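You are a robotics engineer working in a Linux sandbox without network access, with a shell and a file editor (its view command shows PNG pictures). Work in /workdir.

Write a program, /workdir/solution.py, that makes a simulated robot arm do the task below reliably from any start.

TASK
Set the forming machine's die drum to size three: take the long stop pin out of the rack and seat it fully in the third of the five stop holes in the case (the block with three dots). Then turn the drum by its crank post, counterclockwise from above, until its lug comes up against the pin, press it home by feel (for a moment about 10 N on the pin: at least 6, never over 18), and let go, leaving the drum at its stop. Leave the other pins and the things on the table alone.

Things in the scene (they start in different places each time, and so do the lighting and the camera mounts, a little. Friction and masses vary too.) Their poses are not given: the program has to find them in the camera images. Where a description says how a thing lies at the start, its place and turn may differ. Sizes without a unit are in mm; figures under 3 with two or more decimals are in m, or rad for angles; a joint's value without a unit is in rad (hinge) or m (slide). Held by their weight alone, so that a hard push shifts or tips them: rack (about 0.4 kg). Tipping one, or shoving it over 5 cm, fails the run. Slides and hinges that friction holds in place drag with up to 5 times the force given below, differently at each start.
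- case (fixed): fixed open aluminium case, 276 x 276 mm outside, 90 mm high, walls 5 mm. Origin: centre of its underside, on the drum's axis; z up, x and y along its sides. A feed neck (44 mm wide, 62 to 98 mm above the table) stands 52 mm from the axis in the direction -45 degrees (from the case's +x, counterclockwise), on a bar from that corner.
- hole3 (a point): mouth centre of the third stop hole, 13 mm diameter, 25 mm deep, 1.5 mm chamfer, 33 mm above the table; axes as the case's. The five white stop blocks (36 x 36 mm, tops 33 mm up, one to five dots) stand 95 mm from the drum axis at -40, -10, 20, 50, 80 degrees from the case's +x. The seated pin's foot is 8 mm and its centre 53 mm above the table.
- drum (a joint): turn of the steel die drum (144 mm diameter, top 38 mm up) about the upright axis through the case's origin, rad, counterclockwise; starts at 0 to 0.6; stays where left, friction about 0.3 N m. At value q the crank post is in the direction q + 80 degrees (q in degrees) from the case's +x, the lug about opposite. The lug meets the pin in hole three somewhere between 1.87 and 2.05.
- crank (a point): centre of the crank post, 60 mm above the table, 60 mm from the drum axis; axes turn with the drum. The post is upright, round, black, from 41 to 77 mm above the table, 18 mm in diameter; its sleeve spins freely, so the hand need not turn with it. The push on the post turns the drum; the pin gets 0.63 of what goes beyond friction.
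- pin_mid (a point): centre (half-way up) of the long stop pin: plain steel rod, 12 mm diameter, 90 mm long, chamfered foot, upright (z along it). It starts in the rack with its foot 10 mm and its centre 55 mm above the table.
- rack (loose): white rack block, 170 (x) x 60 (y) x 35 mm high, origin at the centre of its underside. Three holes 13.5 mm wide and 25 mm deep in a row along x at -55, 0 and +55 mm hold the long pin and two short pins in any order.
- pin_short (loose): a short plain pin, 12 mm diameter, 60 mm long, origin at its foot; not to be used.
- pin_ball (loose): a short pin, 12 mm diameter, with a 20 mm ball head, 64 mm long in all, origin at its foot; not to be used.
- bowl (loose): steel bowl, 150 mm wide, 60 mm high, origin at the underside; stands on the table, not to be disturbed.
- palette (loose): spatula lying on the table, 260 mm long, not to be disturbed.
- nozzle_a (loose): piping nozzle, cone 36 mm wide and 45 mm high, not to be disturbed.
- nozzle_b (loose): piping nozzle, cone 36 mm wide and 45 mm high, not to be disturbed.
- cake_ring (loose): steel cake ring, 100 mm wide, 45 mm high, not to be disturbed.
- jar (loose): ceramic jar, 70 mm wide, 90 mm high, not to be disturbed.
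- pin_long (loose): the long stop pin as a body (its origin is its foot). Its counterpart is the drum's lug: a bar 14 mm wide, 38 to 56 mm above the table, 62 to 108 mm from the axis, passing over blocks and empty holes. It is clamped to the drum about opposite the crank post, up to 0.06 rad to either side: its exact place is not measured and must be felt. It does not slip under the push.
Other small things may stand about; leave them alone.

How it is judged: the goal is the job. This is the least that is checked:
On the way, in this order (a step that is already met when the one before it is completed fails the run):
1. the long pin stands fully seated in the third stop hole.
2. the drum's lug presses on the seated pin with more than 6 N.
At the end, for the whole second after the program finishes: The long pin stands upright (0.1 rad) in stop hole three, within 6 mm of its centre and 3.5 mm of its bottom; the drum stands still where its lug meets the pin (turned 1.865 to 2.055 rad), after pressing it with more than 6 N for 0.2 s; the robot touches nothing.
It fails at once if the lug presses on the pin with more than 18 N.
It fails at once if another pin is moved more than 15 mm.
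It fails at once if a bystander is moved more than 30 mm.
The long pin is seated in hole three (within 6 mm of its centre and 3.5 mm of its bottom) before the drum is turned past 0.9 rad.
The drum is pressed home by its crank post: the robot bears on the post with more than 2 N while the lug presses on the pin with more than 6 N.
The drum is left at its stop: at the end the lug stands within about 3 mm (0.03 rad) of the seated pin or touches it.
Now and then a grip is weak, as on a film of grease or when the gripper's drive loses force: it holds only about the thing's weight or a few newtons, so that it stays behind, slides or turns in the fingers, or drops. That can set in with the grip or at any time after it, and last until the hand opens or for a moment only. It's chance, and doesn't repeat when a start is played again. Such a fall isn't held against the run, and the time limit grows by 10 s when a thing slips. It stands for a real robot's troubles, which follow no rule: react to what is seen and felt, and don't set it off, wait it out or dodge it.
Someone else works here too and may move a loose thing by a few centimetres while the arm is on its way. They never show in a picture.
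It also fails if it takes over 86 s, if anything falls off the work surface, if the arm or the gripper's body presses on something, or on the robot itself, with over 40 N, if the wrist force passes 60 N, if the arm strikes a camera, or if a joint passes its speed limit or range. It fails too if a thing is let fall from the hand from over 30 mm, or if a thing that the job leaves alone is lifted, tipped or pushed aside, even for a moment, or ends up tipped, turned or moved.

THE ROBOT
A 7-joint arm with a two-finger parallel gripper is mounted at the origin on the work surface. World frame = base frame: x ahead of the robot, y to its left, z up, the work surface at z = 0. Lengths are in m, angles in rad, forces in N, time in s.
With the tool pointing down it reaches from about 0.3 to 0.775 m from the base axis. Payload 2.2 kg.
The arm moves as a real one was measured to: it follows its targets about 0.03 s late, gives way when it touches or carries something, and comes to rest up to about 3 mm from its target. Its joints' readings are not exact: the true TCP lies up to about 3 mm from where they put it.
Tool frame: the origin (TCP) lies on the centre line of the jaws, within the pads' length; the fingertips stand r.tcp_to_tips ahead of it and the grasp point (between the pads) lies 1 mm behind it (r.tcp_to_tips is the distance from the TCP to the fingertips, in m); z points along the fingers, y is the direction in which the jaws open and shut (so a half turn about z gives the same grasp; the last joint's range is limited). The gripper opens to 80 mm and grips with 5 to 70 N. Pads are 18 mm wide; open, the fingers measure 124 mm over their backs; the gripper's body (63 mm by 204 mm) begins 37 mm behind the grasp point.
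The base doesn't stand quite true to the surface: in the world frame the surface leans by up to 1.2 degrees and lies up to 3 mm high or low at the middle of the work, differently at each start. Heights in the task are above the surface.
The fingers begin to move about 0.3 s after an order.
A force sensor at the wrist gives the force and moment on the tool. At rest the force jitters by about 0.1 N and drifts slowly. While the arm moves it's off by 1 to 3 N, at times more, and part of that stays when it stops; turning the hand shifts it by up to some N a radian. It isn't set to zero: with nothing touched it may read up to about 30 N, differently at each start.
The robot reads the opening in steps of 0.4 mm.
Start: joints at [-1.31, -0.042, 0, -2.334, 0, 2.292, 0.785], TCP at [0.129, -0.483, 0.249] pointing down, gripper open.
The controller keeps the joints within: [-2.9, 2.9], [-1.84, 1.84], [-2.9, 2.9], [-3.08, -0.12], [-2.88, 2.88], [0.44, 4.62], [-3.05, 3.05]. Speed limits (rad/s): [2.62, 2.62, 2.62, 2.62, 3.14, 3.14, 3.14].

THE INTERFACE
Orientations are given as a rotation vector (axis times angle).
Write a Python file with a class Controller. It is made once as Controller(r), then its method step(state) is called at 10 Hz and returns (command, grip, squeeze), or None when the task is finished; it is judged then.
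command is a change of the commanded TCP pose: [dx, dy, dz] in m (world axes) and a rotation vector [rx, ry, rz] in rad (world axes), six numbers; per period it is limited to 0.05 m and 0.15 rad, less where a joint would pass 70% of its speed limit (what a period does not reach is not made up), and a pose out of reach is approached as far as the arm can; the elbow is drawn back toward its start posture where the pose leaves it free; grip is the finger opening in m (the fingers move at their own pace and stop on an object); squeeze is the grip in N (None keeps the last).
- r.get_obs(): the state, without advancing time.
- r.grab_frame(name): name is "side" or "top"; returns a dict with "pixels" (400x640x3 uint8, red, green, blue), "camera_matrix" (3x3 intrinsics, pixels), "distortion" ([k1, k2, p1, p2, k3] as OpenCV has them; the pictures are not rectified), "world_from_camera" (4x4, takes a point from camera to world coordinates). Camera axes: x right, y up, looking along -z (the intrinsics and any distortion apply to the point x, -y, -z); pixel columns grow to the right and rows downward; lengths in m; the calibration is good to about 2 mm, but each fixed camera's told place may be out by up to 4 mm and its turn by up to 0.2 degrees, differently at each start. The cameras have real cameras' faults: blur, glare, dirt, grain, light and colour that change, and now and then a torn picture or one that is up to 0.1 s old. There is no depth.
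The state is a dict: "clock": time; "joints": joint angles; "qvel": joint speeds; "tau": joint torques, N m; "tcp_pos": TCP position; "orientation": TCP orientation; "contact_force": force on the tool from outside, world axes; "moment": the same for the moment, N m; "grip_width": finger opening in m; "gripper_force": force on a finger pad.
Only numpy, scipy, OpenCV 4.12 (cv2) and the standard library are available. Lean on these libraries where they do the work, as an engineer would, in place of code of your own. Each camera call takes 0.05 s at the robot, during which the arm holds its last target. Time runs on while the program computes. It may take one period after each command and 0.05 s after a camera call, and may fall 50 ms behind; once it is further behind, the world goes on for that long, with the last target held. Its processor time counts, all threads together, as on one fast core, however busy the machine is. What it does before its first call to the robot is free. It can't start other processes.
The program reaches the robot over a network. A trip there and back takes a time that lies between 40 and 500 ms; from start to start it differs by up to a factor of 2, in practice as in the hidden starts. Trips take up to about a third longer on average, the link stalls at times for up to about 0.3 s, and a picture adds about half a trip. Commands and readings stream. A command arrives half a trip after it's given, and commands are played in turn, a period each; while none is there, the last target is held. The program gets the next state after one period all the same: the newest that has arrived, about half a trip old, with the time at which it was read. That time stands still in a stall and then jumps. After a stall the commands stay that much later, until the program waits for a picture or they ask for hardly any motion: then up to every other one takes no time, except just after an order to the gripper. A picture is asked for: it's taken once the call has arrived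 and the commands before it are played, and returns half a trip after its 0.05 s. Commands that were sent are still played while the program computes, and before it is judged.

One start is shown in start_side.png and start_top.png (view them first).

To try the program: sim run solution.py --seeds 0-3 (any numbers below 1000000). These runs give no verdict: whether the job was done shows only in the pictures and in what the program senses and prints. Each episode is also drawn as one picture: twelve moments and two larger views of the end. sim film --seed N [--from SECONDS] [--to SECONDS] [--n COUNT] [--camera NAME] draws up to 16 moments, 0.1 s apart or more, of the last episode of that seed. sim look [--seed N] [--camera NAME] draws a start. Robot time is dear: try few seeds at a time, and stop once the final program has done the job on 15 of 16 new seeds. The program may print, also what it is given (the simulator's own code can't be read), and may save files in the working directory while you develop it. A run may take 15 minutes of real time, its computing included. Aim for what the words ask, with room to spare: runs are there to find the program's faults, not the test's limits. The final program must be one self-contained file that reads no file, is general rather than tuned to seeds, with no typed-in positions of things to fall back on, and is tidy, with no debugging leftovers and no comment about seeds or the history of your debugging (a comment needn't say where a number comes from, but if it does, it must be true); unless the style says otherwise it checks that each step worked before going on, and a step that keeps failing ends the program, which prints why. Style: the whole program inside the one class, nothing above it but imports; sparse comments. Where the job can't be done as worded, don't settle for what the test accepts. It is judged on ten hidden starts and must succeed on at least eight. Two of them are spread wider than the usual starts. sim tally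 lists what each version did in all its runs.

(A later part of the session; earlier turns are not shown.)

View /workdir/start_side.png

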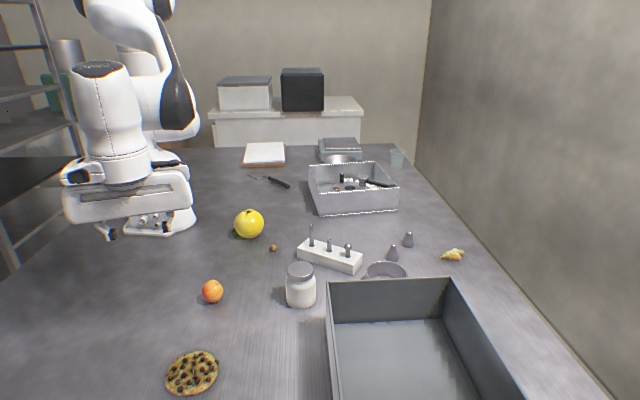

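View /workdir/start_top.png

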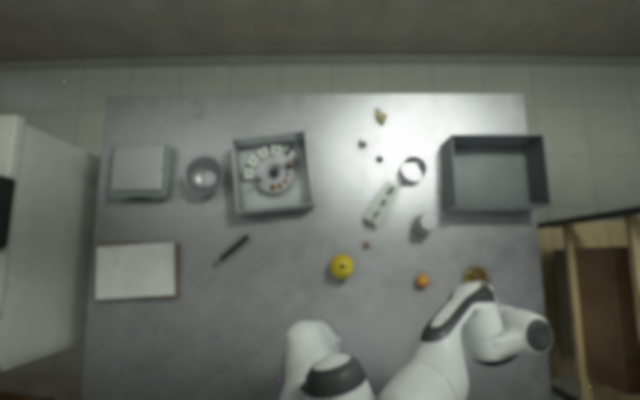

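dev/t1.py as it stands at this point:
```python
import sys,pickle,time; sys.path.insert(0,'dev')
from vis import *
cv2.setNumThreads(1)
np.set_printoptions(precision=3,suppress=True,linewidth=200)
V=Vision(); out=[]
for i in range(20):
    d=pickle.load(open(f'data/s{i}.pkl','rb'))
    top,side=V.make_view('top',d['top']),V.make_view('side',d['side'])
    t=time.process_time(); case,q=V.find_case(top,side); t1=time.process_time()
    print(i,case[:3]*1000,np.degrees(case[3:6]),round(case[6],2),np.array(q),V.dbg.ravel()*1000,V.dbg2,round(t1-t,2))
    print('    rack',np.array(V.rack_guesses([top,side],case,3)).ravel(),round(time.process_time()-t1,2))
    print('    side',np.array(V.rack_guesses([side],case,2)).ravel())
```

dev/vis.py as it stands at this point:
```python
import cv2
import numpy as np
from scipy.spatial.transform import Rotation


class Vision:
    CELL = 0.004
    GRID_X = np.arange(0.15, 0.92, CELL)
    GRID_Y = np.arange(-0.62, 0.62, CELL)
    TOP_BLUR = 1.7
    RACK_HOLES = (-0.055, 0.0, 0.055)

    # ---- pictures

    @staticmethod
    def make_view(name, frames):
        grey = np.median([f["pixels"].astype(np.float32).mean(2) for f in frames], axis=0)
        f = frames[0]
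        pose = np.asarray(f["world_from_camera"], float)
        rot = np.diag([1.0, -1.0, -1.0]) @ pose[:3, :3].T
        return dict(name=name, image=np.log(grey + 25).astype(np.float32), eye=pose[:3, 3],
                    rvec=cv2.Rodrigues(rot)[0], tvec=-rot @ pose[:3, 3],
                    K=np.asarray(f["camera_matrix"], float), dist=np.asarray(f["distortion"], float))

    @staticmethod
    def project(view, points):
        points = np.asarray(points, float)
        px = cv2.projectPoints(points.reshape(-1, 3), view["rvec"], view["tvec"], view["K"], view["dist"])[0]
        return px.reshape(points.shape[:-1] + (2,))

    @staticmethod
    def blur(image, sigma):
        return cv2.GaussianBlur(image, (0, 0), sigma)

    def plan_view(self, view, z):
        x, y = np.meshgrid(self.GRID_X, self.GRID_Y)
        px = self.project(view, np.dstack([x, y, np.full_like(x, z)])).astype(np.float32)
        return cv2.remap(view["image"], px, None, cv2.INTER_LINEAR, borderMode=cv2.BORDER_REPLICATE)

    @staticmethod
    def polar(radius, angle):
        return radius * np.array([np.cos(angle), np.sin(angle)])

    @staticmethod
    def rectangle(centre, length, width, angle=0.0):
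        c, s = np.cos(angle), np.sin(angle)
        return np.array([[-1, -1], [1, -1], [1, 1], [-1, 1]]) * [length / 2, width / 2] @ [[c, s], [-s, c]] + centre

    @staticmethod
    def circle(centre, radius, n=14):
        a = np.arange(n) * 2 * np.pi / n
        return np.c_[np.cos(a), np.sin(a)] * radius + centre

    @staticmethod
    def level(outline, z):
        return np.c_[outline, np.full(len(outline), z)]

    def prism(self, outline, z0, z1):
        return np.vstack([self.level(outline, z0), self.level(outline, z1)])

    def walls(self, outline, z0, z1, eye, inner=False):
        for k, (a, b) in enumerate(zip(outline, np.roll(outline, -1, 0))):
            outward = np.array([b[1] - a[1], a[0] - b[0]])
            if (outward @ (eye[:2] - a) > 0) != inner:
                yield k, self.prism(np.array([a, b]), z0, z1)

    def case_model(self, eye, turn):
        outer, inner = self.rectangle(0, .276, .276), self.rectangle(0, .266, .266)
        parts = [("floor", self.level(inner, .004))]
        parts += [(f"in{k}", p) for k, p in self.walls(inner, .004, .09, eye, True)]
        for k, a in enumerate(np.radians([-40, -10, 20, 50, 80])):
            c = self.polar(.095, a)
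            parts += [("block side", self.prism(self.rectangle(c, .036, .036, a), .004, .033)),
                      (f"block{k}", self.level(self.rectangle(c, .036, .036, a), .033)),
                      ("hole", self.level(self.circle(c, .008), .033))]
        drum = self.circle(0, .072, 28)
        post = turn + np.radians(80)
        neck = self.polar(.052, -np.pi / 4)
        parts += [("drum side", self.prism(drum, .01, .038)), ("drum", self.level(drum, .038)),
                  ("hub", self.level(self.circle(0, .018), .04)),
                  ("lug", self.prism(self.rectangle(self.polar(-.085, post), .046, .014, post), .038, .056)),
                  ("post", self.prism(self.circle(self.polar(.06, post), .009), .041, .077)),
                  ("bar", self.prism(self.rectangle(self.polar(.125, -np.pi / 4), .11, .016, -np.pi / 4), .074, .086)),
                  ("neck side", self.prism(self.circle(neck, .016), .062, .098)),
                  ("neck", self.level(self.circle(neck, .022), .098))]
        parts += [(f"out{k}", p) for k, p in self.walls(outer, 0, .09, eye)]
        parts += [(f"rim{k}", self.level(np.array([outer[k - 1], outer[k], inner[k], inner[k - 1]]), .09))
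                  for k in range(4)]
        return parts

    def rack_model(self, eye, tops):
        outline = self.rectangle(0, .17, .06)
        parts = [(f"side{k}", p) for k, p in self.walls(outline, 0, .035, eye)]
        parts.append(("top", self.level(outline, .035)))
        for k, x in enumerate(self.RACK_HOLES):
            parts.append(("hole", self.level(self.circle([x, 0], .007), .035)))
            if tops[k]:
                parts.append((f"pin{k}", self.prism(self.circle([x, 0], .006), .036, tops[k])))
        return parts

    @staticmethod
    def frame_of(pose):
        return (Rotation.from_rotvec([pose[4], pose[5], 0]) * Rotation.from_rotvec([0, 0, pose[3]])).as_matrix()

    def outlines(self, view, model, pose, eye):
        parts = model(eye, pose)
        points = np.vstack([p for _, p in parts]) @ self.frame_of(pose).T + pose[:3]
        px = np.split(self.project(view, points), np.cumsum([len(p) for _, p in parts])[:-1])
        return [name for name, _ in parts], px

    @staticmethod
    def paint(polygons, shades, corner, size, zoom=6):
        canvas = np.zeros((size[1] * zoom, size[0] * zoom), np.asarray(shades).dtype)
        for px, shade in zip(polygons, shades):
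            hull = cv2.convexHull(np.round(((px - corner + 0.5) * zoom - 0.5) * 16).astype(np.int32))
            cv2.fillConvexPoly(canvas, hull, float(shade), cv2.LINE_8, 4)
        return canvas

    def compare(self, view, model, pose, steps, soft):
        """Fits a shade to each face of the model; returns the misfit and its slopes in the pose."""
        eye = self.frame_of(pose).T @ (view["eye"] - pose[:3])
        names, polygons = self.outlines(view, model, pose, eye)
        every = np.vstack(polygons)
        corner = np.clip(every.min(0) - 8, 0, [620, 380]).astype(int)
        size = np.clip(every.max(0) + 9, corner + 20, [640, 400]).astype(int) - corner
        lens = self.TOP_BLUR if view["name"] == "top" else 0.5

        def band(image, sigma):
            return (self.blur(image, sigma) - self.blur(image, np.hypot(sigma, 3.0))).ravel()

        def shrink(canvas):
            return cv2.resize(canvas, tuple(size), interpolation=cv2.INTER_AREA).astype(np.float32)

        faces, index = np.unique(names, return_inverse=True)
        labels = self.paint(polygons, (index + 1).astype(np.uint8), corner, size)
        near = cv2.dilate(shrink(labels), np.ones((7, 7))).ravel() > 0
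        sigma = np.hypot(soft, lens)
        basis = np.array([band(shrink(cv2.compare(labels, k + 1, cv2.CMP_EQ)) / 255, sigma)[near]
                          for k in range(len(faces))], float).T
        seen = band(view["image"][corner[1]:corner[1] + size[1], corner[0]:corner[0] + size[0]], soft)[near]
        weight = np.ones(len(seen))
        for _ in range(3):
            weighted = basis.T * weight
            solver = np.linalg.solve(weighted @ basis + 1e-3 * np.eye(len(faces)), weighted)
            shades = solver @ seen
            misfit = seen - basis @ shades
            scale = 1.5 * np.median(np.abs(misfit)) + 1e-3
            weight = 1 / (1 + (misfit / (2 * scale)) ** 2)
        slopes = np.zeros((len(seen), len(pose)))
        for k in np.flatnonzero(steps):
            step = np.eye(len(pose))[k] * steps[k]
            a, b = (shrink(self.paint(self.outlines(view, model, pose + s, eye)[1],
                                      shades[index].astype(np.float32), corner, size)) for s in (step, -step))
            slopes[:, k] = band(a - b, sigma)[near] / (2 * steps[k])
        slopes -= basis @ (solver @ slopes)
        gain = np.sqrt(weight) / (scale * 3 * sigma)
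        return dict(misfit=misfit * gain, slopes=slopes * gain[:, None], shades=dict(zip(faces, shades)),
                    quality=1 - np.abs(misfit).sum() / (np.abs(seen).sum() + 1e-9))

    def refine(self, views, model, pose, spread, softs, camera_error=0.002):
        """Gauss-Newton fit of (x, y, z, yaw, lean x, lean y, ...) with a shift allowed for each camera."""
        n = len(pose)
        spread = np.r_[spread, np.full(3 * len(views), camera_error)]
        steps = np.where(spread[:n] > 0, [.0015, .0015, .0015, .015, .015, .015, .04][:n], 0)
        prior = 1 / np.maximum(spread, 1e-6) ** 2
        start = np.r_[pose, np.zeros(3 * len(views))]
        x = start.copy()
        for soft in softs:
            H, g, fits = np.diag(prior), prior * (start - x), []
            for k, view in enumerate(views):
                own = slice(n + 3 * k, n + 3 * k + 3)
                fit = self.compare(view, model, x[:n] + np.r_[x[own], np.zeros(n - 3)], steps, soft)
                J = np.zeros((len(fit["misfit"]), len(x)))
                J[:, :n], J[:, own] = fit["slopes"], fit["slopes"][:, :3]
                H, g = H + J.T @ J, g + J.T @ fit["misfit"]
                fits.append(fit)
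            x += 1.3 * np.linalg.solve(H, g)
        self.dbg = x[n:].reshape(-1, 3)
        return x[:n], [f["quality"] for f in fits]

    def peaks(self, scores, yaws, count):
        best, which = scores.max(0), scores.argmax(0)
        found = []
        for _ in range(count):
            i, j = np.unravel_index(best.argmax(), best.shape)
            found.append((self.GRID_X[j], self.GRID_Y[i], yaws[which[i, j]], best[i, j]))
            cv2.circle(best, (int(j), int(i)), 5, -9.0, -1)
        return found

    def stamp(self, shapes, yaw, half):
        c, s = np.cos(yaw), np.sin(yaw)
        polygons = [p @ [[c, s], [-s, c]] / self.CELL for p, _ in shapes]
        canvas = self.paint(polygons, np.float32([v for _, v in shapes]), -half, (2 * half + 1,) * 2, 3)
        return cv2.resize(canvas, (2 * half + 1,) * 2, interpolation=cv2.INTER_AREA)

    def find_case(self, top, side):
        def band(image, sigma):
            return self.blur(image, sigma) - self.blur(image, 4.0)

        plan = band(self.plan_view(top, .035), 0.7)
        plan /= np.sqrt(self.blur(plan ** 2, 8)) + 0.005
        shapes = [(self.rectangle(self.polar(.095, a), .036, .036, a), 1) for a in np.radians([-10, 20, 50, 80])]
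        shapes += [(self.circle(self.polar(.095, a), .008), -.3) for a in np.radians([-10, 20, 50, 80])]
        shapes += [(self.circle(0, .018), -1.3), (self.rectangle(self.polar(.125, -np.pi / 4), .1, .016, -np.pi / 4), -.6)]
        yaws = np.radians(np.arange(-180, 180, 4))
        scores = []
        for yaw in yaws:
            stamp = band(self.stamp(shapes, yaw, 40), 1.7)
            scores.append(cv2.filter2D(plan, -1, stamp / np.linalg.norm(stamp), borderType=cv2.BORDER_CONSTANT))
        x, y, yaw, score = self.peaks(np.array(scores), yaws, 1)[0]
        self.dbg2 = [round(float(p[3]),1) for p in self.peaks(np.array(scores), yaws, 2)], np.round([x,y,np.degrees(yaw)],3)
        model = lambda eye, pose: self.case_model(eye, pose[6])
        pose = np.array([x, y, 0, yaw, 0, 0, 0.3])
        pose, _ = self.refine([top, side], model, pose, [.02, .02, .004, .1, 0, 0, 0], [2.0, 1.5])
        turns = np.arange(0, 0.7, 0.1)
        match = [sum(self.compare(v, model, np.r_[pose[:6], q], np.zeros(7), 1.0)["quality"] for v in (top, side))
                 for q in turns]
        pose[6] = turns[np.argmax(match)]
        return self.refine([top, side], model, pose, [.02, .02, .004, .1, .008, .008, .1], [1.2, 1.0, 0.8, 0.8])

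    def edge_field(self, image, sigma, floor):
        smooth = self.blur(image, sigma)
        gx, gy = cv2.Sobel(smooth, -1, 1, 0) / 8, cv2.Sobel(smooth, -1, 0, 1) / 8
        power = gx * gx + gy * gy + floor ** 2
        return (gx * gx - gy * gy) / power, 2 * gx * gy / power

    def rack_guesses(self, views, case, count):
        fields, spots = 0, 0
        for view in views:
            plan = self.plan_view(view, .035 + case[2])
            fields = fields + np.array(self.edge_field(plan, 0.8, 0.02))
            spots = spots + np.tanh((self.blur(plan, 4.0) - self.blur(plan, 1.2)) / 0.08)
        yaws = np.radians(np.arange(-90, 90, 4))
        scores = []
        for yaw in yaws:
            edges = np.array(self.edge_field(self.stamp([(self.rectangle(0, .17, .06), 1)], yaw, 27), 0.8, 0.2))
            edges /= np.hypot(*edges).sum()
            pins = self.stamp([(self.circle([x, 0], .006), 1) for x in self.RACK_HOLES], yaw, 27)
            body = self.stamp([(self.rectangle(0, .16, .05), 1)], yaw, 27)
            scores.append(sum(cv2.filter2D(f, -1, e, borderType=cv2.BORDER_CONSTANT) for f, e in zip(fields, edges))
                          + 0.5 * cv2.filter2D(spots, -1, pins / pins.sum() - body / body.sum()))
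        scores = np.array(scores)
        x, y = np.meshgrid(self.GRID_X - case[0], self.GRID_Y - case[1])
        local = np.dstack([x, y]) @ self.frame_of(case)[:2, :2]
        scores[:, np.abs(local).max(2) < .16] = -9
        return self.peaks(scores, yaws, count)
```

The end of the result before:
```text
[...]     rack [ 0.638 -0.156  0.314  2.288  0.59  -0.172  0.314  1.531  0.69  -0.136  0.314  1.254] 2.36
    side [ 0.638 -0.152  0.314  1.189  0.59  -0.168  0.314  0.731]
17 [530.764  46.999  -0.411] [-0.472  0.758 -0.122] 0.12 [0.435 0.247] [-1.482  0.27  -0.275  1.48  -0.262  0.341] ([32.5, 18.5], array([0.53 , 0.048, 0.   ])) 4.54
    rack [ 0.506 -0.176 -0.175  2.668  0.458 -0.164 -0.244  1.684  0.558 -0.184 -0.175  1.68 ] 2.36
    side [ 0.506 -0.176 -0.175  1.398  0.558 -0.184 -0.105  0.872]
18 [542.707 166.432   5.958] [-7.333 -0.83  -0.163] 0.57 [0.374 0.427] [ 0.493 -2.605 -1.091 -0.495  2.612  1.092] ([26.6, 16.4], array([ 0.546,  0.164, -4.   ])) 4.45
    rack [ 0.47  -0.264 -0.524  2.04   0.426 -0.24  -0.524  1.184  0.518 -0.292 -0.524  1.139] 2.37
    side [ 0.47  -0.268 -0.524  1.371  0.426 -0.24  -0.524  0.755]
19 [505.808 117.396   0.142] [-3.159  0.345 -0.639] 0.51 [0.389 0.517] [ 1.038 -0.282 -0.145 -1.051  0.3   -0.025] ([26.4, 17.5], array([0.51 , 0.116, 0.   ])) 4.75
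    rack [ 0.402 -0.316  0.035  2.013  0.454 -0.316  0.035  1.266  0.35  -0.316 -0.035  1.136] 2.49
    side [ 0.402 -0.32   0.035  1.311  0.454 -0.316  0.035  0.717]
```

```bash
cd /workdir; cat > dev/t2.py <<'E'
import sys,pickle,time; sys.path.insert(0,'dev')
from vis import *
cv2.setNumThreads(1)
V=Vision(); rows=[]
def over(view,model,pose,off,w=60,h=50,Z=6):
    eye=V.frame_of(pose).T@(view['eye']-pose[:3]); p=pose.copy(); p[:3]+=off
    n,pl=V.outlines(view,model,p,eye); c=np.round(V.project(view,p[:3]+[0,0,.04])).astype(int)-[w,h]
    im=np.exp(view['image'][c[1]:c[1]+2*h,c[0]:c[0]+2*w]); im=cv2.normalize(im,None,0,255,cv2.NORM_MINMAX).astype(np.uint8)
    im=cv2.cvtColor(cv2.resize(im,None,fx=Z,fy=Z,interpolation=cv2.INTER_CUBIC),cv2.COLOR_GRAY2BGR)
    for q in pl: cv2.polylines(im,[cv2.convexHull(np.round((q-c+.5)*Z-.5).astype(np.int32))],True,(0,0,255),1)
    return im
if __name__=='__main__':
  import cProfile
  pr=cProfile.Profile()
  for i in map(int,sys.argv[1:]):
    d=pickle.load(open(f'data/s{i}.pkl','rb'))
    top,side=V.make_view('top',d['top']),V.make_view('side',d['side'])
    pr.enable();case,q=V.find_case(top,side);pr.disable()
    m=lambda e,p:V.case_model(e,p[6])
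    rows.append(cv2.hconcat([over(side,m,case,V.dbg[1]),over(top,m,case,V.dbg[0])]))
  cv2.imwrite('/tmp/z.png',cv2.vconcat(rows))
  import pstats; pstats.Stats(pr).sort_stats('tottime').print_stats(10)
E
OMP_NUM_THREADS=1 python3 dev/t2.py 14 15 5 | tail -18
```

View /tmp/z.png

```text
         1341771 function calls in 17.106 seconds

   Ordered by: internal time
   List reduced from 181 to 10 due to restriction <10>

   ncalls  tottime  percall  cumtime  percall filename:lineno(function)
     1872    7.375    0.004    7.375    0.004 {compare}
      270    4.094    0.015    4.094    0.015 {filter2D}
       18    1.061    0.059    1.061    0.059 {method 'argmax' of 'numpy.ndarray' objects}
     2652    0.496    0.000    0.496    0.000 {resize}
   134649    0.408    0.000    0.408    0.000 {built-in method numpy.array}
       78    0.391    0.005   11.308    0.145 /workdir/dev/vis.py:119(compare)
     4881    0.324    0.000    0.324    0.000 {GaussianBlur}
      513    0.236    0.000    0.236    0.000 {projectPoints}
```

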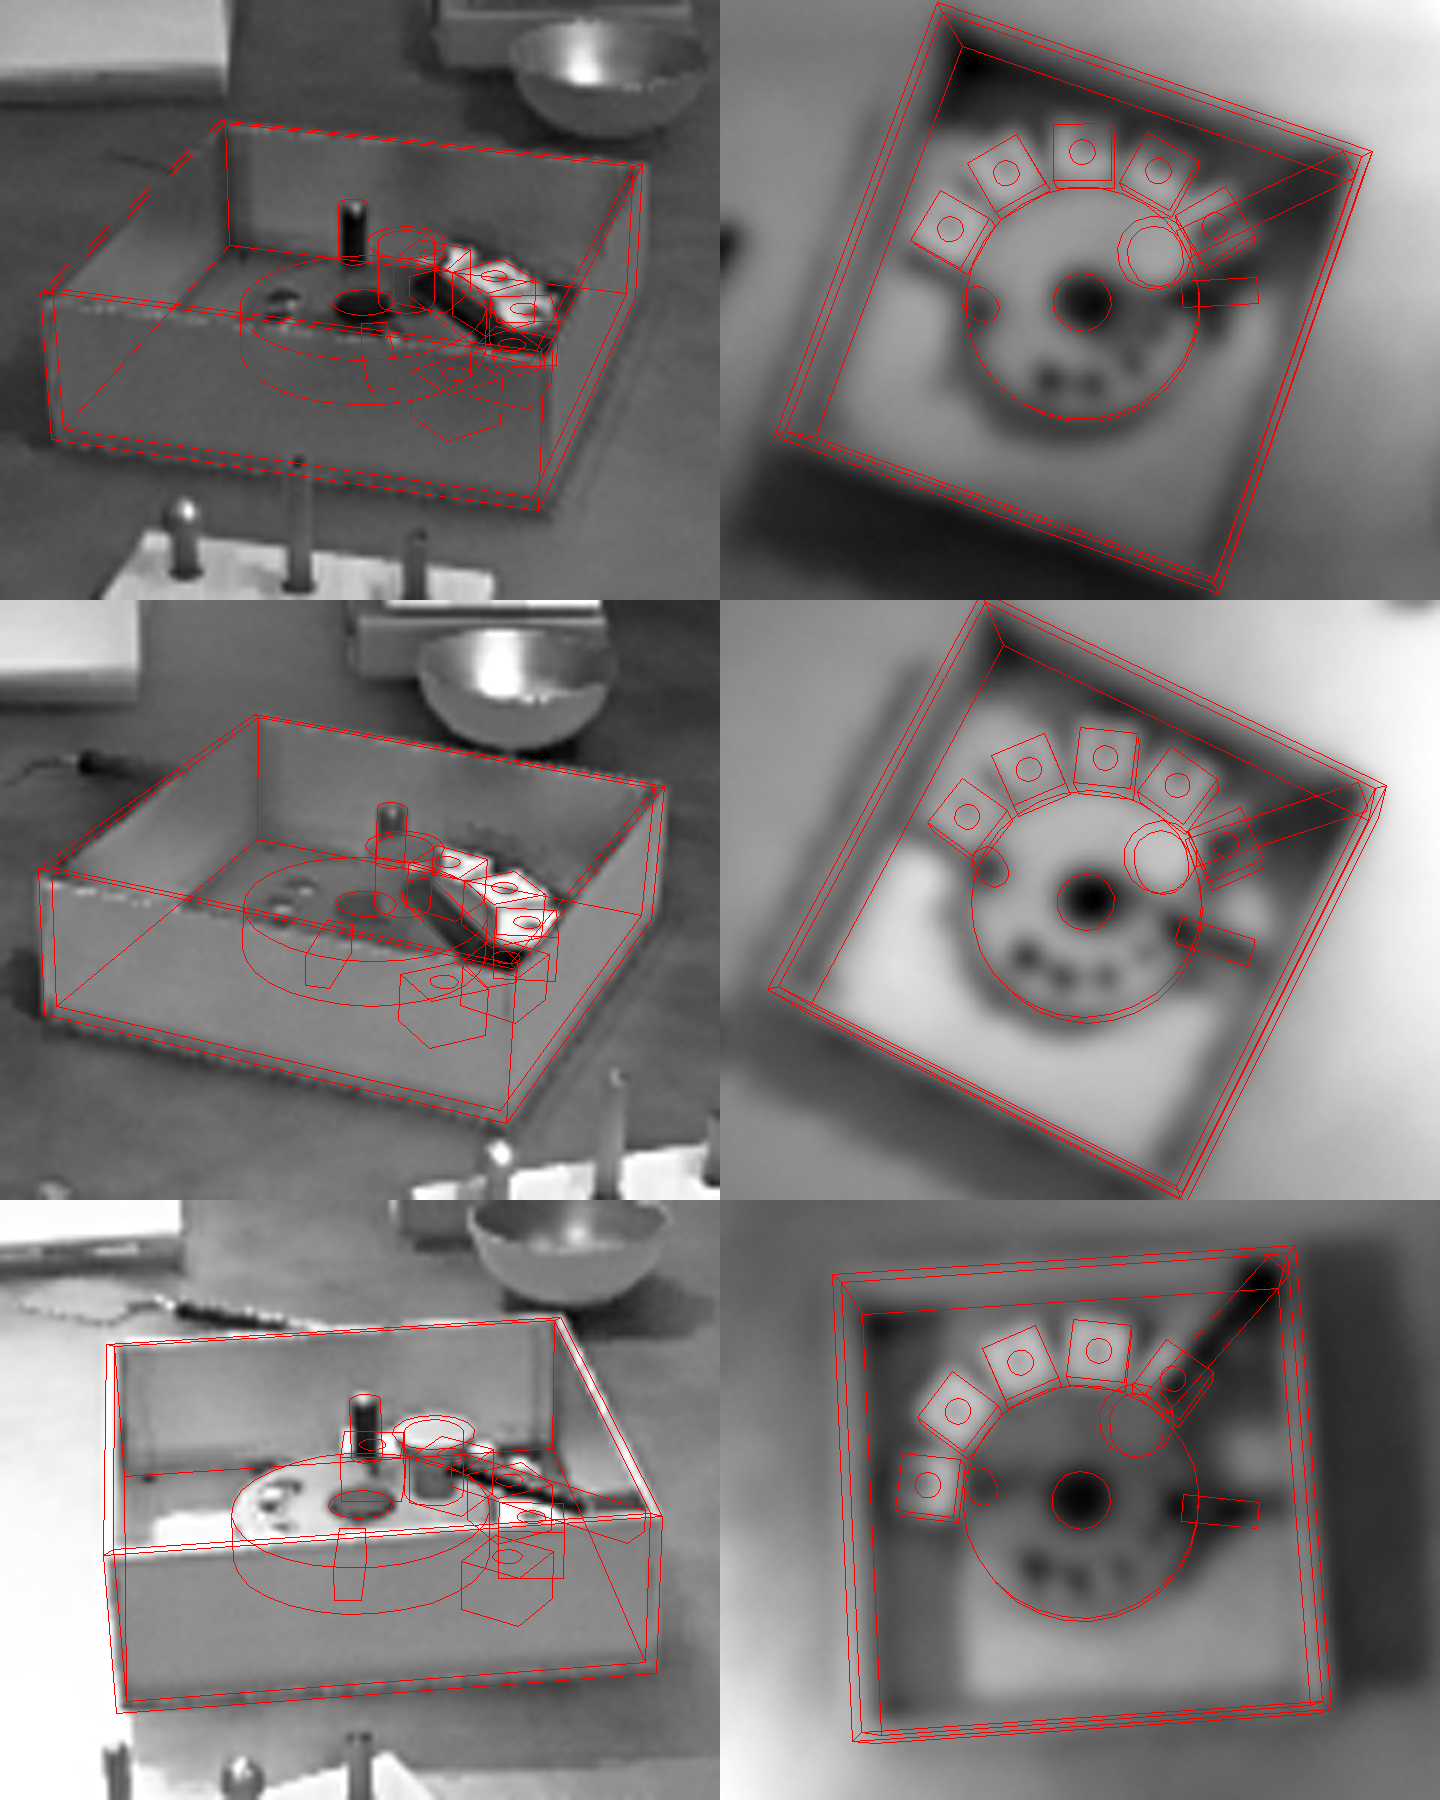

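```bash
cd /workdir; cat > dev/vis.py <<'E'
import cv2
import numpy as np
from scipy import fft
from scipy.spatial.transform import Rotation


class Vision:
    CELL = 0.004
    GRID_X = 0.14 + CELL * np.arange(200)
    GRID_Y = -0.64 + CELL * np.arange(320)
    CASE_YAWS = np.radians(np.arange(-180, 180, 5))
    RACK_YAWS = np.radians(np.arange(-90, 90, 5))
    BLOCKS = np.radians([-40, -10, 20, 50, 80])
    RACK_HOLES = (-0.055, 0.0, 0.055)
    ZOOM = 5

    def __init__(self):
        cv2.setNumThreads(1)
        self.make_templates()

    # Geometry

    @staticmethod
    def polar(radius, angle):
        return radius * np.array([np.cos(angle), np.sin(angle)])

    @staticmethod
    def turned(points, angle):
        c, s = np.cos(angle), np.sin(angle)
        return np.asarray(points) @ [[c, s], [-s, c]]

    def rectangle(self, centre, length, width, angle=0.0):
        return self.turned(np.array([[-1, -1], [1, -1], [1, 1], [-1, 1]]) * [length / 2, width / 2], angle) + centre

    def circle(self, centre, radius, corners=14):
        return self.polar(radius, np.arange(corners) * 2 * np.pi / corners).T + centre

    @staticmethod
    def prism(outline, *heights):
        return np.column_stack([np.tile(outline, (len(heights), 1)), np.repeat(heights, len(outline))])

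    @staticmethod
    def axes(pose):
        return (Rotation.from_rotvec([pose[4], pose[5], 0]) * Rotation.from_rotvec([0, 0, pose[3]])).as_matrix()

    def place(self, pose, points):
        return np.asarray(points) @ self.axes(pose).T + pose[:3]

    def local(self, pose, points):
        return (np.asarray(points) - pose[:3]) @ self.axes(pose)

    # Models: named convex faces, listed far to near. Faces named "skip" are left out of the fit.

    def walls(self, name, outline, z0, z1, eye, inner=False):
        return [(f"{name}{k}", self.prism(np.array([a, b]), z0, z1))
                for k, (a, b) in enumerate(zip(outline, np.roll(outline, -1, 0)))
                if (np.dot([b[1] - a[1], a[0] - b[0]], eye[:2] - a) > 0) != inner]

    def case_model(self, eye, pose):
        outer, inner = self.rectangle(0, .276, .276), self.rectangle(0, .266, .266)
        faces = [("floor", self.prism(inner, .004))] + self.walls("in", inner, .004, .09, eye, True)
        for k in range(4, -1, -1):
            centre = self.polar(.095, self.BLOCKS[k])
            block = self.rectangle(centre, .036, .036, self.BLOCKS[k])
            faces += [("block side", self.prism(block, .004, .033)), (f"block{k}", self.prism(block, .033)),
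                      ("hole", self.prism(self.circle(centre, .008), .033))]
        drum, crank = self.circle(0, .072, 28), pose[6] + np.radians(80)
        faces += [("drum side", self.prism(drum, .01, .038)), ("drum", self.prism(drum, .038)),
                  ("hub", self.prism(self.circle(0, .018), .04)),
                  ("lug", self.prism(self.rectangle(self.polar(-.085, crank), .046, .014, crank), .038, .056)),
                  ("post", self.prism(self.circle(self.polar(.06, crank), .009), .041, .077)),
                  ("bar", self.prism(self.rectangle(self.polar(.125, -np.pi / 4), .11, .018, -np.pi / 4), .07, .084)),
                  ("skip", self.prism(self.rectangle(self.polar(.125, -np.pi / 4), .11, .022, -np.pi / 4), .066, .088)),
                  ("skip", self.prism(self.circle(self.polar(.052, -np.pi / 4), .022), .062, .098))]
        faces += self.walls("out", outer, 0, .09, eye)
        return faces + [(f"rim{k}", self.prism(np.array([outer[k - 1], outer[k], inner[k], inner[k - 1]]), .09))
                        for k in range(4)]

    def rack_model(self, eye, pose):
        outline = self.rectangle(0, .17, .06)
        faces = self.walls("side", outline, 0, .035, eye) + [("top", self.prism(outline, .035))]
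        for k, x in enumerate(self.RACK_HOLES):
            rod = self.circle([x, 0], .006)
            faces += [(f"tip{k}", self.prism(rod, .068, .1)), (f"head{k}", self.prism(self.circle([x, 0], .008), .06, .07)),
                      ("hole", self.prism(self.circle([x, 0], .0075), .035)), (f"pin{k}", self.prism(rod, .037, .058))]
        return faces

    # Pictures

    @staticmethod
    def make_view(name, frames):
        grey = np.array([cv2.cvtColor(f["pixels"].astype(np.float32), cv2.COLOR_RGB2GRAY) for f in frames])
        grey = grey.sum(0) - grey.max(0) - grey.min(0) if len(grey) == 3 else grey.mean(0)
        f = frames[-1]
        pose = np.asarray(f["world_from_camera"], float)
        rot = np.diag([1.0, -1.0, -1.0]) @ pose[:3, :3].T
        return dict(image=np.log(grey + 25), eye=pose[:3, 3], lens=1.7 if name == "top" else 0.5,
                    camera=(cv2.Rodrigues(rot)[0], -rot @ pose[:3, 3], np.asarray(f["camera_matrix"], float),
                            np.asarray(f["distortion"], float)))

    @staticmethod
    def project(view, points):
        points = np.asarray(points, float)
        return cv2.projectPoints(points.reshape(-1, 3), *view["camera"])[0].reshape(points.shape[:-1] + (2,))

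    @staticmethod
    def blur(image, sigma):
        return cv2.GaussianBlur(image, (0, 0), sigma)

    def band(self, image, fine, coarse):
        return self.blur(image, fine) - self.blur(image, coarse)

    def plan_view(self, view, z):
        rvec, tvec, matrix, distortion = view["camera"]
        rot = cv2.Rodrigues(rvec)[0]
        rays = np.column_stack([rot[:, 0] * self.CELL, rot[:, 1] * self.CELL,
                                rot @ [self.GRID_X[0], self.GRID_Y[0], z] + tvec])
        maps = cv2.initUndistortRectifyMap(matrix, distortion, np.linalg.inv(rays), np.eye(3),
                                           (len(self.GRID_X), len(self.GRID_Y)), cv2.CV_32FC1)
        return cv2.remap(view["image"], *maps, cv2.INTER_LINEAR, borderMode=cv2.BORDER_REPLICATE)

    def edge_field(self, image, floor):
        """Edge direction as a doubled angle, so that light on dark and dark on light match alike."""
        smooth = self.blur(image, 0.9)
        gx, gy = cv2.Sobel(smooth, -1, 1, 0) / 8, cv2.Sobel(smooth, -1, 0, 1) / 8
        return np.array([gx * gx - gy * gy, 2 * gx * gy]) / (gx * gx + gy * gy + floor ** 2)

    def paint(self, polygons, shades, corner, size):
        canvas = np.zeros((size[1] * self.ZOOM, size[0] * self.ZOOM), shades.dtype)
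        for px, shade in zip(polygons, shades):
            hull = cv2.convexHull((((px - corner + 0.5) * self.ZOOM - 0.5) * 16).astype(np.int32))
            cv2.fillConvexPoly(canvas, hull, float(shade), cv2.LINE_8, 4)
        return canvas

    def shrink(self, canvas):
        size = (canvas.shape[1] // self.ZOOM, canvas.shape[0] // self.ZOOM)
        return cv2.resize(canvas, size, interpolation=cv2.INTER_AREA).astype(np.float32)

    # Coarse search: templates correlated with plan views at every yaw

    def make_templates(self):
        half = 60

        def stamp(yaw, *groups):
            polygons = [self.turned(p, yaw) / self.CELL for group, _ in groups for p in group]
            shades = np.float32([shade for group, shade in groups for _ in group])
            return self.shrink(self.paint(polygons, shades, -half, (2 * half + 1,) * 2))

        def edges(yaw, length, width):
            field = self.edge_field(stamp(yaw, ([self.rectangle(0, length, width)], 1)), 0.2)
            return field / np.hypot(*field).sum()

        def spectra(layers):
            full = np.zeros((len(layers), len(self.GRID_Y), len(self.GRID_X)), np.float32)
            full[:, :2 * half + 1, :2 * half + 1] = layers
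            return np.conj(fft.rfft2(np.roll(full, (-half, -half), (1, 2))))

        centres = [(self.polar(.095, a), a) for a in self.BLOCKS[1:]]
        self.case_templates, self.rack_templates = [], []
        for yaw in self.CASE_YAWS:
            inside = self.band(stamp(yaw, ([self.rectangle(c, .036, .036, a) for c, a in centres], 1),
                                     ([self.circle(c, .008) for c, _ in centres], -.3), ([self.circle(0, .018)], -1.3),
                                     ([self.rectangle(self.polar(.125, -np.pi / 4), .1, .016, -np.pi / 4)], -.6)), 1.7, 4)
            self.case_templates.append(spectra([*edges(yaw, .274, .274), inside / np.abs(inside).sum()]))
        for yaw in self.RACK_YAWS:
            pins = stamp(yaw, ([self.circle([x, 0], .006) for x in self.RACK_HOLES], 1))
            body = stamp(yaw, ([self.rectangle(0, .16, .05)], 1))
            self.rack_templates.append(spectra([*edges(yaw, .17, .06), 0.5 * (pins / pins.sum() - body / body.sum())]))

    def best_match(self, layers, templates, yaws, allowed=True):
        spectrum = fft.rfft2(np.array(layers, np.float32))
        best = (-np.inf, None)
        for yaw, template in zip(yaws, templates):
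            score = np.where(allowed, fft.irfft2((spectrum * template).sum(0)), -9)
            i, j = np.unravel_index(score.argmax(), score.shape)
            if score[i, j] > best[0]:
                best = (score[i, j], np.array([self.GRID_X[j], self.GRID_Y[i], 0, yaw, 0, 0]))
        return best

    # Fine fit: the model is drawn, shaded face by face and compared with the picture

    def compare(self, view, model, pose, steps, soft):
        eye = self.local(pose, view["eye"])

        def draw(at, faces):
            px = self.project(view, self.place(at, np.vstack([p for _, p in faces])))
            return np.split(px, np.cumsum([len(p) for _, p in faces])[:-1])

        faces = model(eye, pose)
        polygons = draw(pose, faces)
        corner = np.clip(np.vstack(polygons).min(0) - 8, 0, [620, 380]).astype(int)
        size = np.clip(np.vstack(polygons).max(0) + 9, corner + 20, [640, 400]).astype(int) - corner
        names, index = np.unique([name for name, _ in faces], return_inverse=True)
        labels = self.paint(polygons, (index + 1).astype(np.uint8), corner, size)
        masks = [self.shrink((labels == k + 1).view(np.uint8) * 255) / 255 for k in range(len(names))]
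        sigma, wide = np.hypot(soft, view["lens"]), np.hypot(soft, 3.0)
        used = cv2.dilate(sum(masks), np.ones((7, 7))) > 0
        if "skip" in names:
            used &= self.blur(masks[list(names).index("skip")], sigma) < 0.1

        def filtered(image):
            return self.band(image, sigma, np.hypot(wide, view["lens"]))[used]

        basis = np.array([filtered(m) for m in masks], float).T
        seen = self.band(view["image"][corner[1]:corner[1] + size[1], corner[0]:corner[0] + size[0]], soft, wide)[used]
        weight = np.ones(len(seen))
        for _ in range(3):
            weighted = basis.T * weight
            inverse = np.linalg.inv(weighted @ basis + 3e-3 * np.eye(len(names)))
            shades = inverse @ (weighted @ seen)
            misfit = seen - basis @ shades
            scale = 1.5 * np.median(np.abs(misfit)) + 1e-3
            weight = 1 / (1 + (misfit / (2 * scale)) ** 2)
        slopes = np.zeros((len(seen), len(pose)))
        for k in np.flatnonzero(steps):
            step = np.eye(len(pose))[k] * steps[k]
            a, b = (self.shrink(self.paint(draw(at, model(eye, at) if k > 5 else faces), np.float32(shades[index]),
                                           corner, size)) for at in (pose + step, pose - step))
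            slopes[:, k] = filtered(a - b) / (2 * steps[k])
        slopes -= basis @ (inverse @ (weighted @ slopes))
        gain = np.sqrt(weight) / (3 * scale * sigma)
        return misfit * gain, slopes * gain[:, None], 1 - np.abs(misfit).sum() / (np.abs(seen).sum() + 1e-9)

    def refine(self, views, model, pose, spread, softs):
        """Gauss-Newton fit of (x, y, z, yaw, lean x, lean y[, turn]) that lets each camera be a little out."""
        n = len(pose)
        steps = np.where(np.array(spread) > 0, [.0015, .0015, .0015, .015, .015, .015, .04][:n], 0)
        prior = 1 / np.maximum(np.r_[spread, np.full(3 * len(views), .002)], 1e-6) ** 2
        start = np.r_[pose, np.zeros(3 * len(views))]
        x = start.copy()
        for soft in softs:
            normal, pull, qualities = np.diag(prior), prior * (start - x), []
            for k, view in enumerate(views):
                own = slice(n + 3 * k, n + 3 * k + 3)
                misfit, slopes, quality = self.compare(view, model, x[:n] + np.r_[x[own], np.zeros(n - 3)], steps, soft)
                jacobian = np.zeros((len(misfit), len(x)))
                jacobian[:, :n], jacobian[:, own] = slopes, slopes[:, :3]
                normal, pull = normal + jacobian.T @ jacobian, pull + jacobian.T @ misfit
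                qualities.append(quality)
            x += 1.3 * np.linalg.solve(normal, pull)
        return x[:n], x[n:].reshape(-1, 3), qualities

    def find_case(self, top, side):
        inside = self.band(self.plan_view(top, .035), 0.7, 4)
        rim = sum(self.edge_field(self.plan_view(view, .09), 0.01) for view in (top, side))
        score, pose = self.best_match([*rim, inside / (np.sqrt(self.blur(inside ** 2, 8)) + 0.005)],
                                      self.case_templates, self.CASE_YAWS)
        pose = self.refine([top, side], self.case_model, np.r_[pose, 0.3], [.02, .02, 0, .1, 0, 0, 0], [1.8, 1.2])[0]
        turns = (0.05, 0.22, 0.39, 0.56)
        pose[6] = max(turns, key=lambda q: sum(self.compare(view, self.case_model, np.r_[pose[:6], q], [], 1.2)[2]
                                               for view in (top, side)))
        return score, self.refine([top, side], self.case_model, pose, [.02, .02, .004, .1, .008, .008, .1], [1.2, .8, .8, .8])

    def rack_guess(self, views, case):
        plans = [self.plan_view(view, .035 + case[2]) for view in views]
        edges = sum(self.edge_field(plan, 0.02) for plan in plans)
        spots = sum(np.tanh(-self.band(plan, 1.2, 4) / 0.08) for plan in plans)
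        grid = np.dstack(np.meshgrid(self.GRID_X - case[0], self.GRID_Y - case[1]))
        score, pose = self.best_match([*edges, spots], self.rack_templates, self.RACK_YAWS,
                                      np.abs(self.turned(grid, -case[3])).max(2) > .16)
        pose[4:6] = case[4:6]
        pose[2] = case[2] + case[4] * (pose[1] - case[1]) - case[5] * (pose[0] - case[0])
        return score, pose

    def find_rack(self, top, side, case):
        score, pose = self.rack_guess([top, side], case)
        return score, self.refine([top, side], self.rack_model, pose, [.02, .02, .003, .1, 0, 0], [1.8, 1.2, .8, .8, .8])

    def rod_evidence(self, view, pose, x, z0, z1):
        """How strongly a cross-section of an upright rod repeats along this stretch, centred on its axis."""
        middle = self.place(pose, [x, 0, 0])
        across = np.cross([0, 0, 1], view["eye"] - middle)
        offsets = np.linspace(-.012, .012, 17)[:, None] * across / np.linalg.norm(across)
        points = self.place(pose, [[x, 0, z] for z in np.linspace(z0, z1, 12)])[:, None] + offsets
        patch = cv2.remap(view["image"], self.project(view, points).astype(np.float32), None, cv2.INTER_CUBIC)
        return patch
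E
cat > dev/t1.py <<'E'
import sys,pickle,time; sys.path.insert(0,'dev')
from vis import *
from t2 import over
np.set_printoptions(precision=2,suppress=True,linewidth=200)
V=Vision(); out=[]; res={}
for i in range(20):
    d=pickle.load(open(f'data/s{i}.pkl','rb'))
    top,side=V.make_view('top',d['top']),V.make_view('side',d['side'])
    t=time.process_time(); sc,(case,off,q)=V.find_case(top,side); t1=time.process_time()
    print(i,'%.2f'%sc,case[:3]*1000,np.degrees(case[3:6]),round(case[6],2),np.array(q),off[0]*1000,round(t1-t,2))
    sc,(rack,roff,q)=V.find_rack(top,side,case)
    print('       rack %.2f'%sc,rack[:3]*1000,np.degrees(rack[3:4]),np.array(q),roff[0]*1000,round(time.process_time()-t1,2))
    out.append(cv2.hconcat([over(side,V.rack_model,rack,roff[1],40,28,4),over(top,V.rack_model,rack,roff[0],20,28,4)]))
    res[i]=case,off,rack,roff
cv2.imwrite('/tmp/z.png',cv2.vconcat([cv2.hconcat(out[i*4:i*4+4]) for i in range(5)]))
pickle.dump(res,open('/tmp/res.pkl','wb'))
E
cat > dev/t2.py <<'E'
from vis import *
V=Vision.__new__(Vision)
def over(view,model,pose,off,w=60,h=50,Z=6,draw=True):
    p=pose.copy(); p[:3]+=off
    pl=[V.project(view,V.place(p,q)) for n,q in model(V.local(p,view['eye']),p)]; c=np.round(V.project(view,p[:3]+[0,0,.04])).astype(int)-[w,h]
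    im=np.exp(view['image'][c[1]:c[1]+2*h,c[0]:c[0]+2*w]); im=cv2.normalize(im,None,0,255,cv2.NORM_MINMAX).astype(np.uint8)
    im=cv2.cvtColor(cv2.resize(im,None,fx=Z,fy=Z,interpolation=cv2.INTER_CUBIC),cv2.COLOR_GRAY2BGR)
    if draw:
      for q in pl: cv2.polylines(im,[cv2.convexHull(np.round((q-c+.5)*Z-.5).astype(np.int32))],True,(0,0,255),1)
    return im
E
OMP_NUM_THREADS=1 python3 dev/t1.py
```

View /tmp/z.png

```text
0 1.70 [496.98 218.33  -4.18] [10.33  0.17  1.2 ] 0.19 [0.39 0.28] [-2.32 -0.81  0.52] 0.51
       rack 2.41 [ 596.47 -191.45   -8.69] [3.62] [0.76 0.62] [-1.92  1.22 -0.77] 0.13
1 1.82 [574.34 189.28   2.12] [-26.22   0.95   0.49] 0.5 [0.48 0.29] [ 2.73 -1.26  0.41] 0.56
       rack 2.69 [601.1  -96.86  -0.4 ] [-7.31] [0.72 0.49] [ 1.07 -0.18  0.61] 0.13
2 2.26 [497.02  87.65   0.52] [-22.76   0.74  -0.3 ] 0.02 [0.33 0.44] [ 1.69 -0.92  0.31] 0.56
       rack 2.22 [ 507.11 -323.58   -6.16] [-30.33] [0.78 0.42] [ 1.05 -2.64  1.21] 0.15
3 2.15 [601.26  26.59  -3.32] [14.88  0.05 -0.97] 0.06 [0.32 0.33] [-1.82 -1.42  0.05] 0.55
       rack 2.77 [ 474.34 -266.51   -5.39] [-31.22] [0.75 0.43] [-0.11 -1.06  0.8 ] 0.15
4 1.86 [469.6  126.56   0.68] [12.14 -0.89  0.73] 0.23 [0.43 0.54] [ 0.26 -2.59  0.49] 0.51
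       rack 2.65 [ 466.16 -204.7     3.33] [15.66] [0.72 0.53] [-1.05 -0.65  0.28] 0.13
5 2.32 [465.4   18.07   1.82] [2.72 0.62 0.4 ] 0.03 [0.43 0.26] [0.73 2.77 0.1 ] 0.51
       rack 2.04 [ 400.41 -286.12   -5.16] [23.34] [0.73 0.38] [-0.22 -1.33  0.58] 0.14
6 1.83 [512.   170.52   1.24] [-12.65  -0.48   0.82] 0.57 [0.39 0.39] [-0.27 -2.29 -0.17] 0.5
       rack 1.71 [ 495.51 -364.4     2.81] [-14.62] [0.7 0.2] [-0.97 -0.94  0.34] 0.14
7 1.67 [531.59 224.81   2.89] [ 7.12  0.2  -0.22] 0.22 [0.29 0.39] [ 0.66 -4.    0.1 ] 0.48
       rack 2.66 [ 562.28 -187.63    2.28] [0.38] [0.63 0.47] [-0.71  0.74 -0.06] 0.13
8 1.71 [613.26  77.62  -2.94] [ 9.31 -0.98  0.59] 0.52 [0.45 0.41] [-0.16 -2.52 -0.36] 0.52
       rack 2.18 [ 482.2  -238.28   -1.34] [1.59] [0.59 0.35] [-1.37  0.01  0.05] 0.13
9 1.98 [512.07  15.5    0.32] [ 0.12 -0.77  0.99] 0.49 [0.38 0.23] [1.36 3.8  0.58] 0.51
       rack 1.84 [ 480.37 -305.26    2.16] [13.42] [0.66 0.34] [3.24 1.3  0.23] 0.15
10 1.71 [605.75  68.63   1.55] [-24.06   0.98   1.37] 0.31 [0.41 0.43] [ 0.03 -4.49 -0.37] 0.58
       rack 2.55 [ 417.8  -273.13    2.  ] [17.44] [0.74 0.53] [ 0.01 -0.77 -0.58] 0.14
11 1.55 [492.86 122.72  -2.61] [-23.26   0.38  -0.08] 0.58 [0.47 0.34] [ 0.17 -2.36  0.77] 0.55
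       rack 1.86 [ 556.09 -195.49   -2.59] [39.28] [0.66 0.39] [-2.39 -2.36 -0.21] 0.14
12 2.07 [434.74  -5.2   -0.18] [-11.13  -1.2    0.05] 0.13 [0.35 0.32] [ 2.7  -0.83 -0.07] 0.56
       rack 1.65 [ 453.74 -344.33    0.01] [-25.45] [0.54 0.34] [ 0.52  0.44 -0.15] 0.15
13 1.82 [582.5  110.1    0.65] [-5.13  0.19  0.76] 0.58 [0.35 0.33] [2.37 0.93 0.38] 0.5
       rack 2.07 [ 472.8  -178.32   -0.94] [4.16] [0.69 0.46] [ 1.38 -0.26  0.21] 0.14
14 1.79 [448.16  58.54  -2.47] [-18.01  -0.52  -0.15] 0.55 [0.29 0.25] [ 0.36 -4.09 -0.07] 0.55
       rack 2.58 [ 411.52 -230.7    -2.54] [-15.5] [0.59 0.57] [-1.16  0.74  0.47] 0.14
15 1.98 [503.8   73.22  -3.34] [-25.44  -0.11   0.96] 0.36 [0.29 0.37] [-0.07 -3.68 -0.64] 0.57
       rack 1.97 [ 597.44 -224.42   -6.77] [14.08] [0.66 0.52] [-2.96  1.45 -0.55] 0.14
16 2.19 [560.93 118.59  -0.27] [-2.14 -0.54  0.04] 0.37 [0.41 0.44] [-0.42 -1.77 -0.53] 0.49
       rack 2.15 [ 637.01 -151.99    2.32] [19.8] [0.57 0.64] [-2.44 -0.46  0.06] 0.14
17 2.24 [531.13  45.17   1.02] [-0.52  0.7   0.18] 0.12 [0.44 0.24] [-0.54  2.22  0.32] 0.5
       rack 2.58 [ 505.04 -171.4    -2.88] [-10.91] [0.74 0.56] [-1.21 -0.34  0.04] 0.14
18 1.55 [543.32 166.87   5.41] [-7.2  -0.93 -0.56] 0.57 [0.35 0.41] [ 0.93 -2.68 -0.6 ] 0.51
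       rack 2.04 [ 471.1  -264.81    7.51] [-30.29] [0.63 0.59] [-0.16  0.5  -0.27] 0.15
19 2.07 [505.11 117.84  -0.48] [-3.22  0.48 -0.52] 0.51 [0.38 0.52] [ 0.39 -0.95 -0.16] 0.51
       rack 2.05 [ 403.31 -305.83   -6.42] [0.99] [0.56 0.61] [ 0.45  3.22 -0.68] 0.14
```

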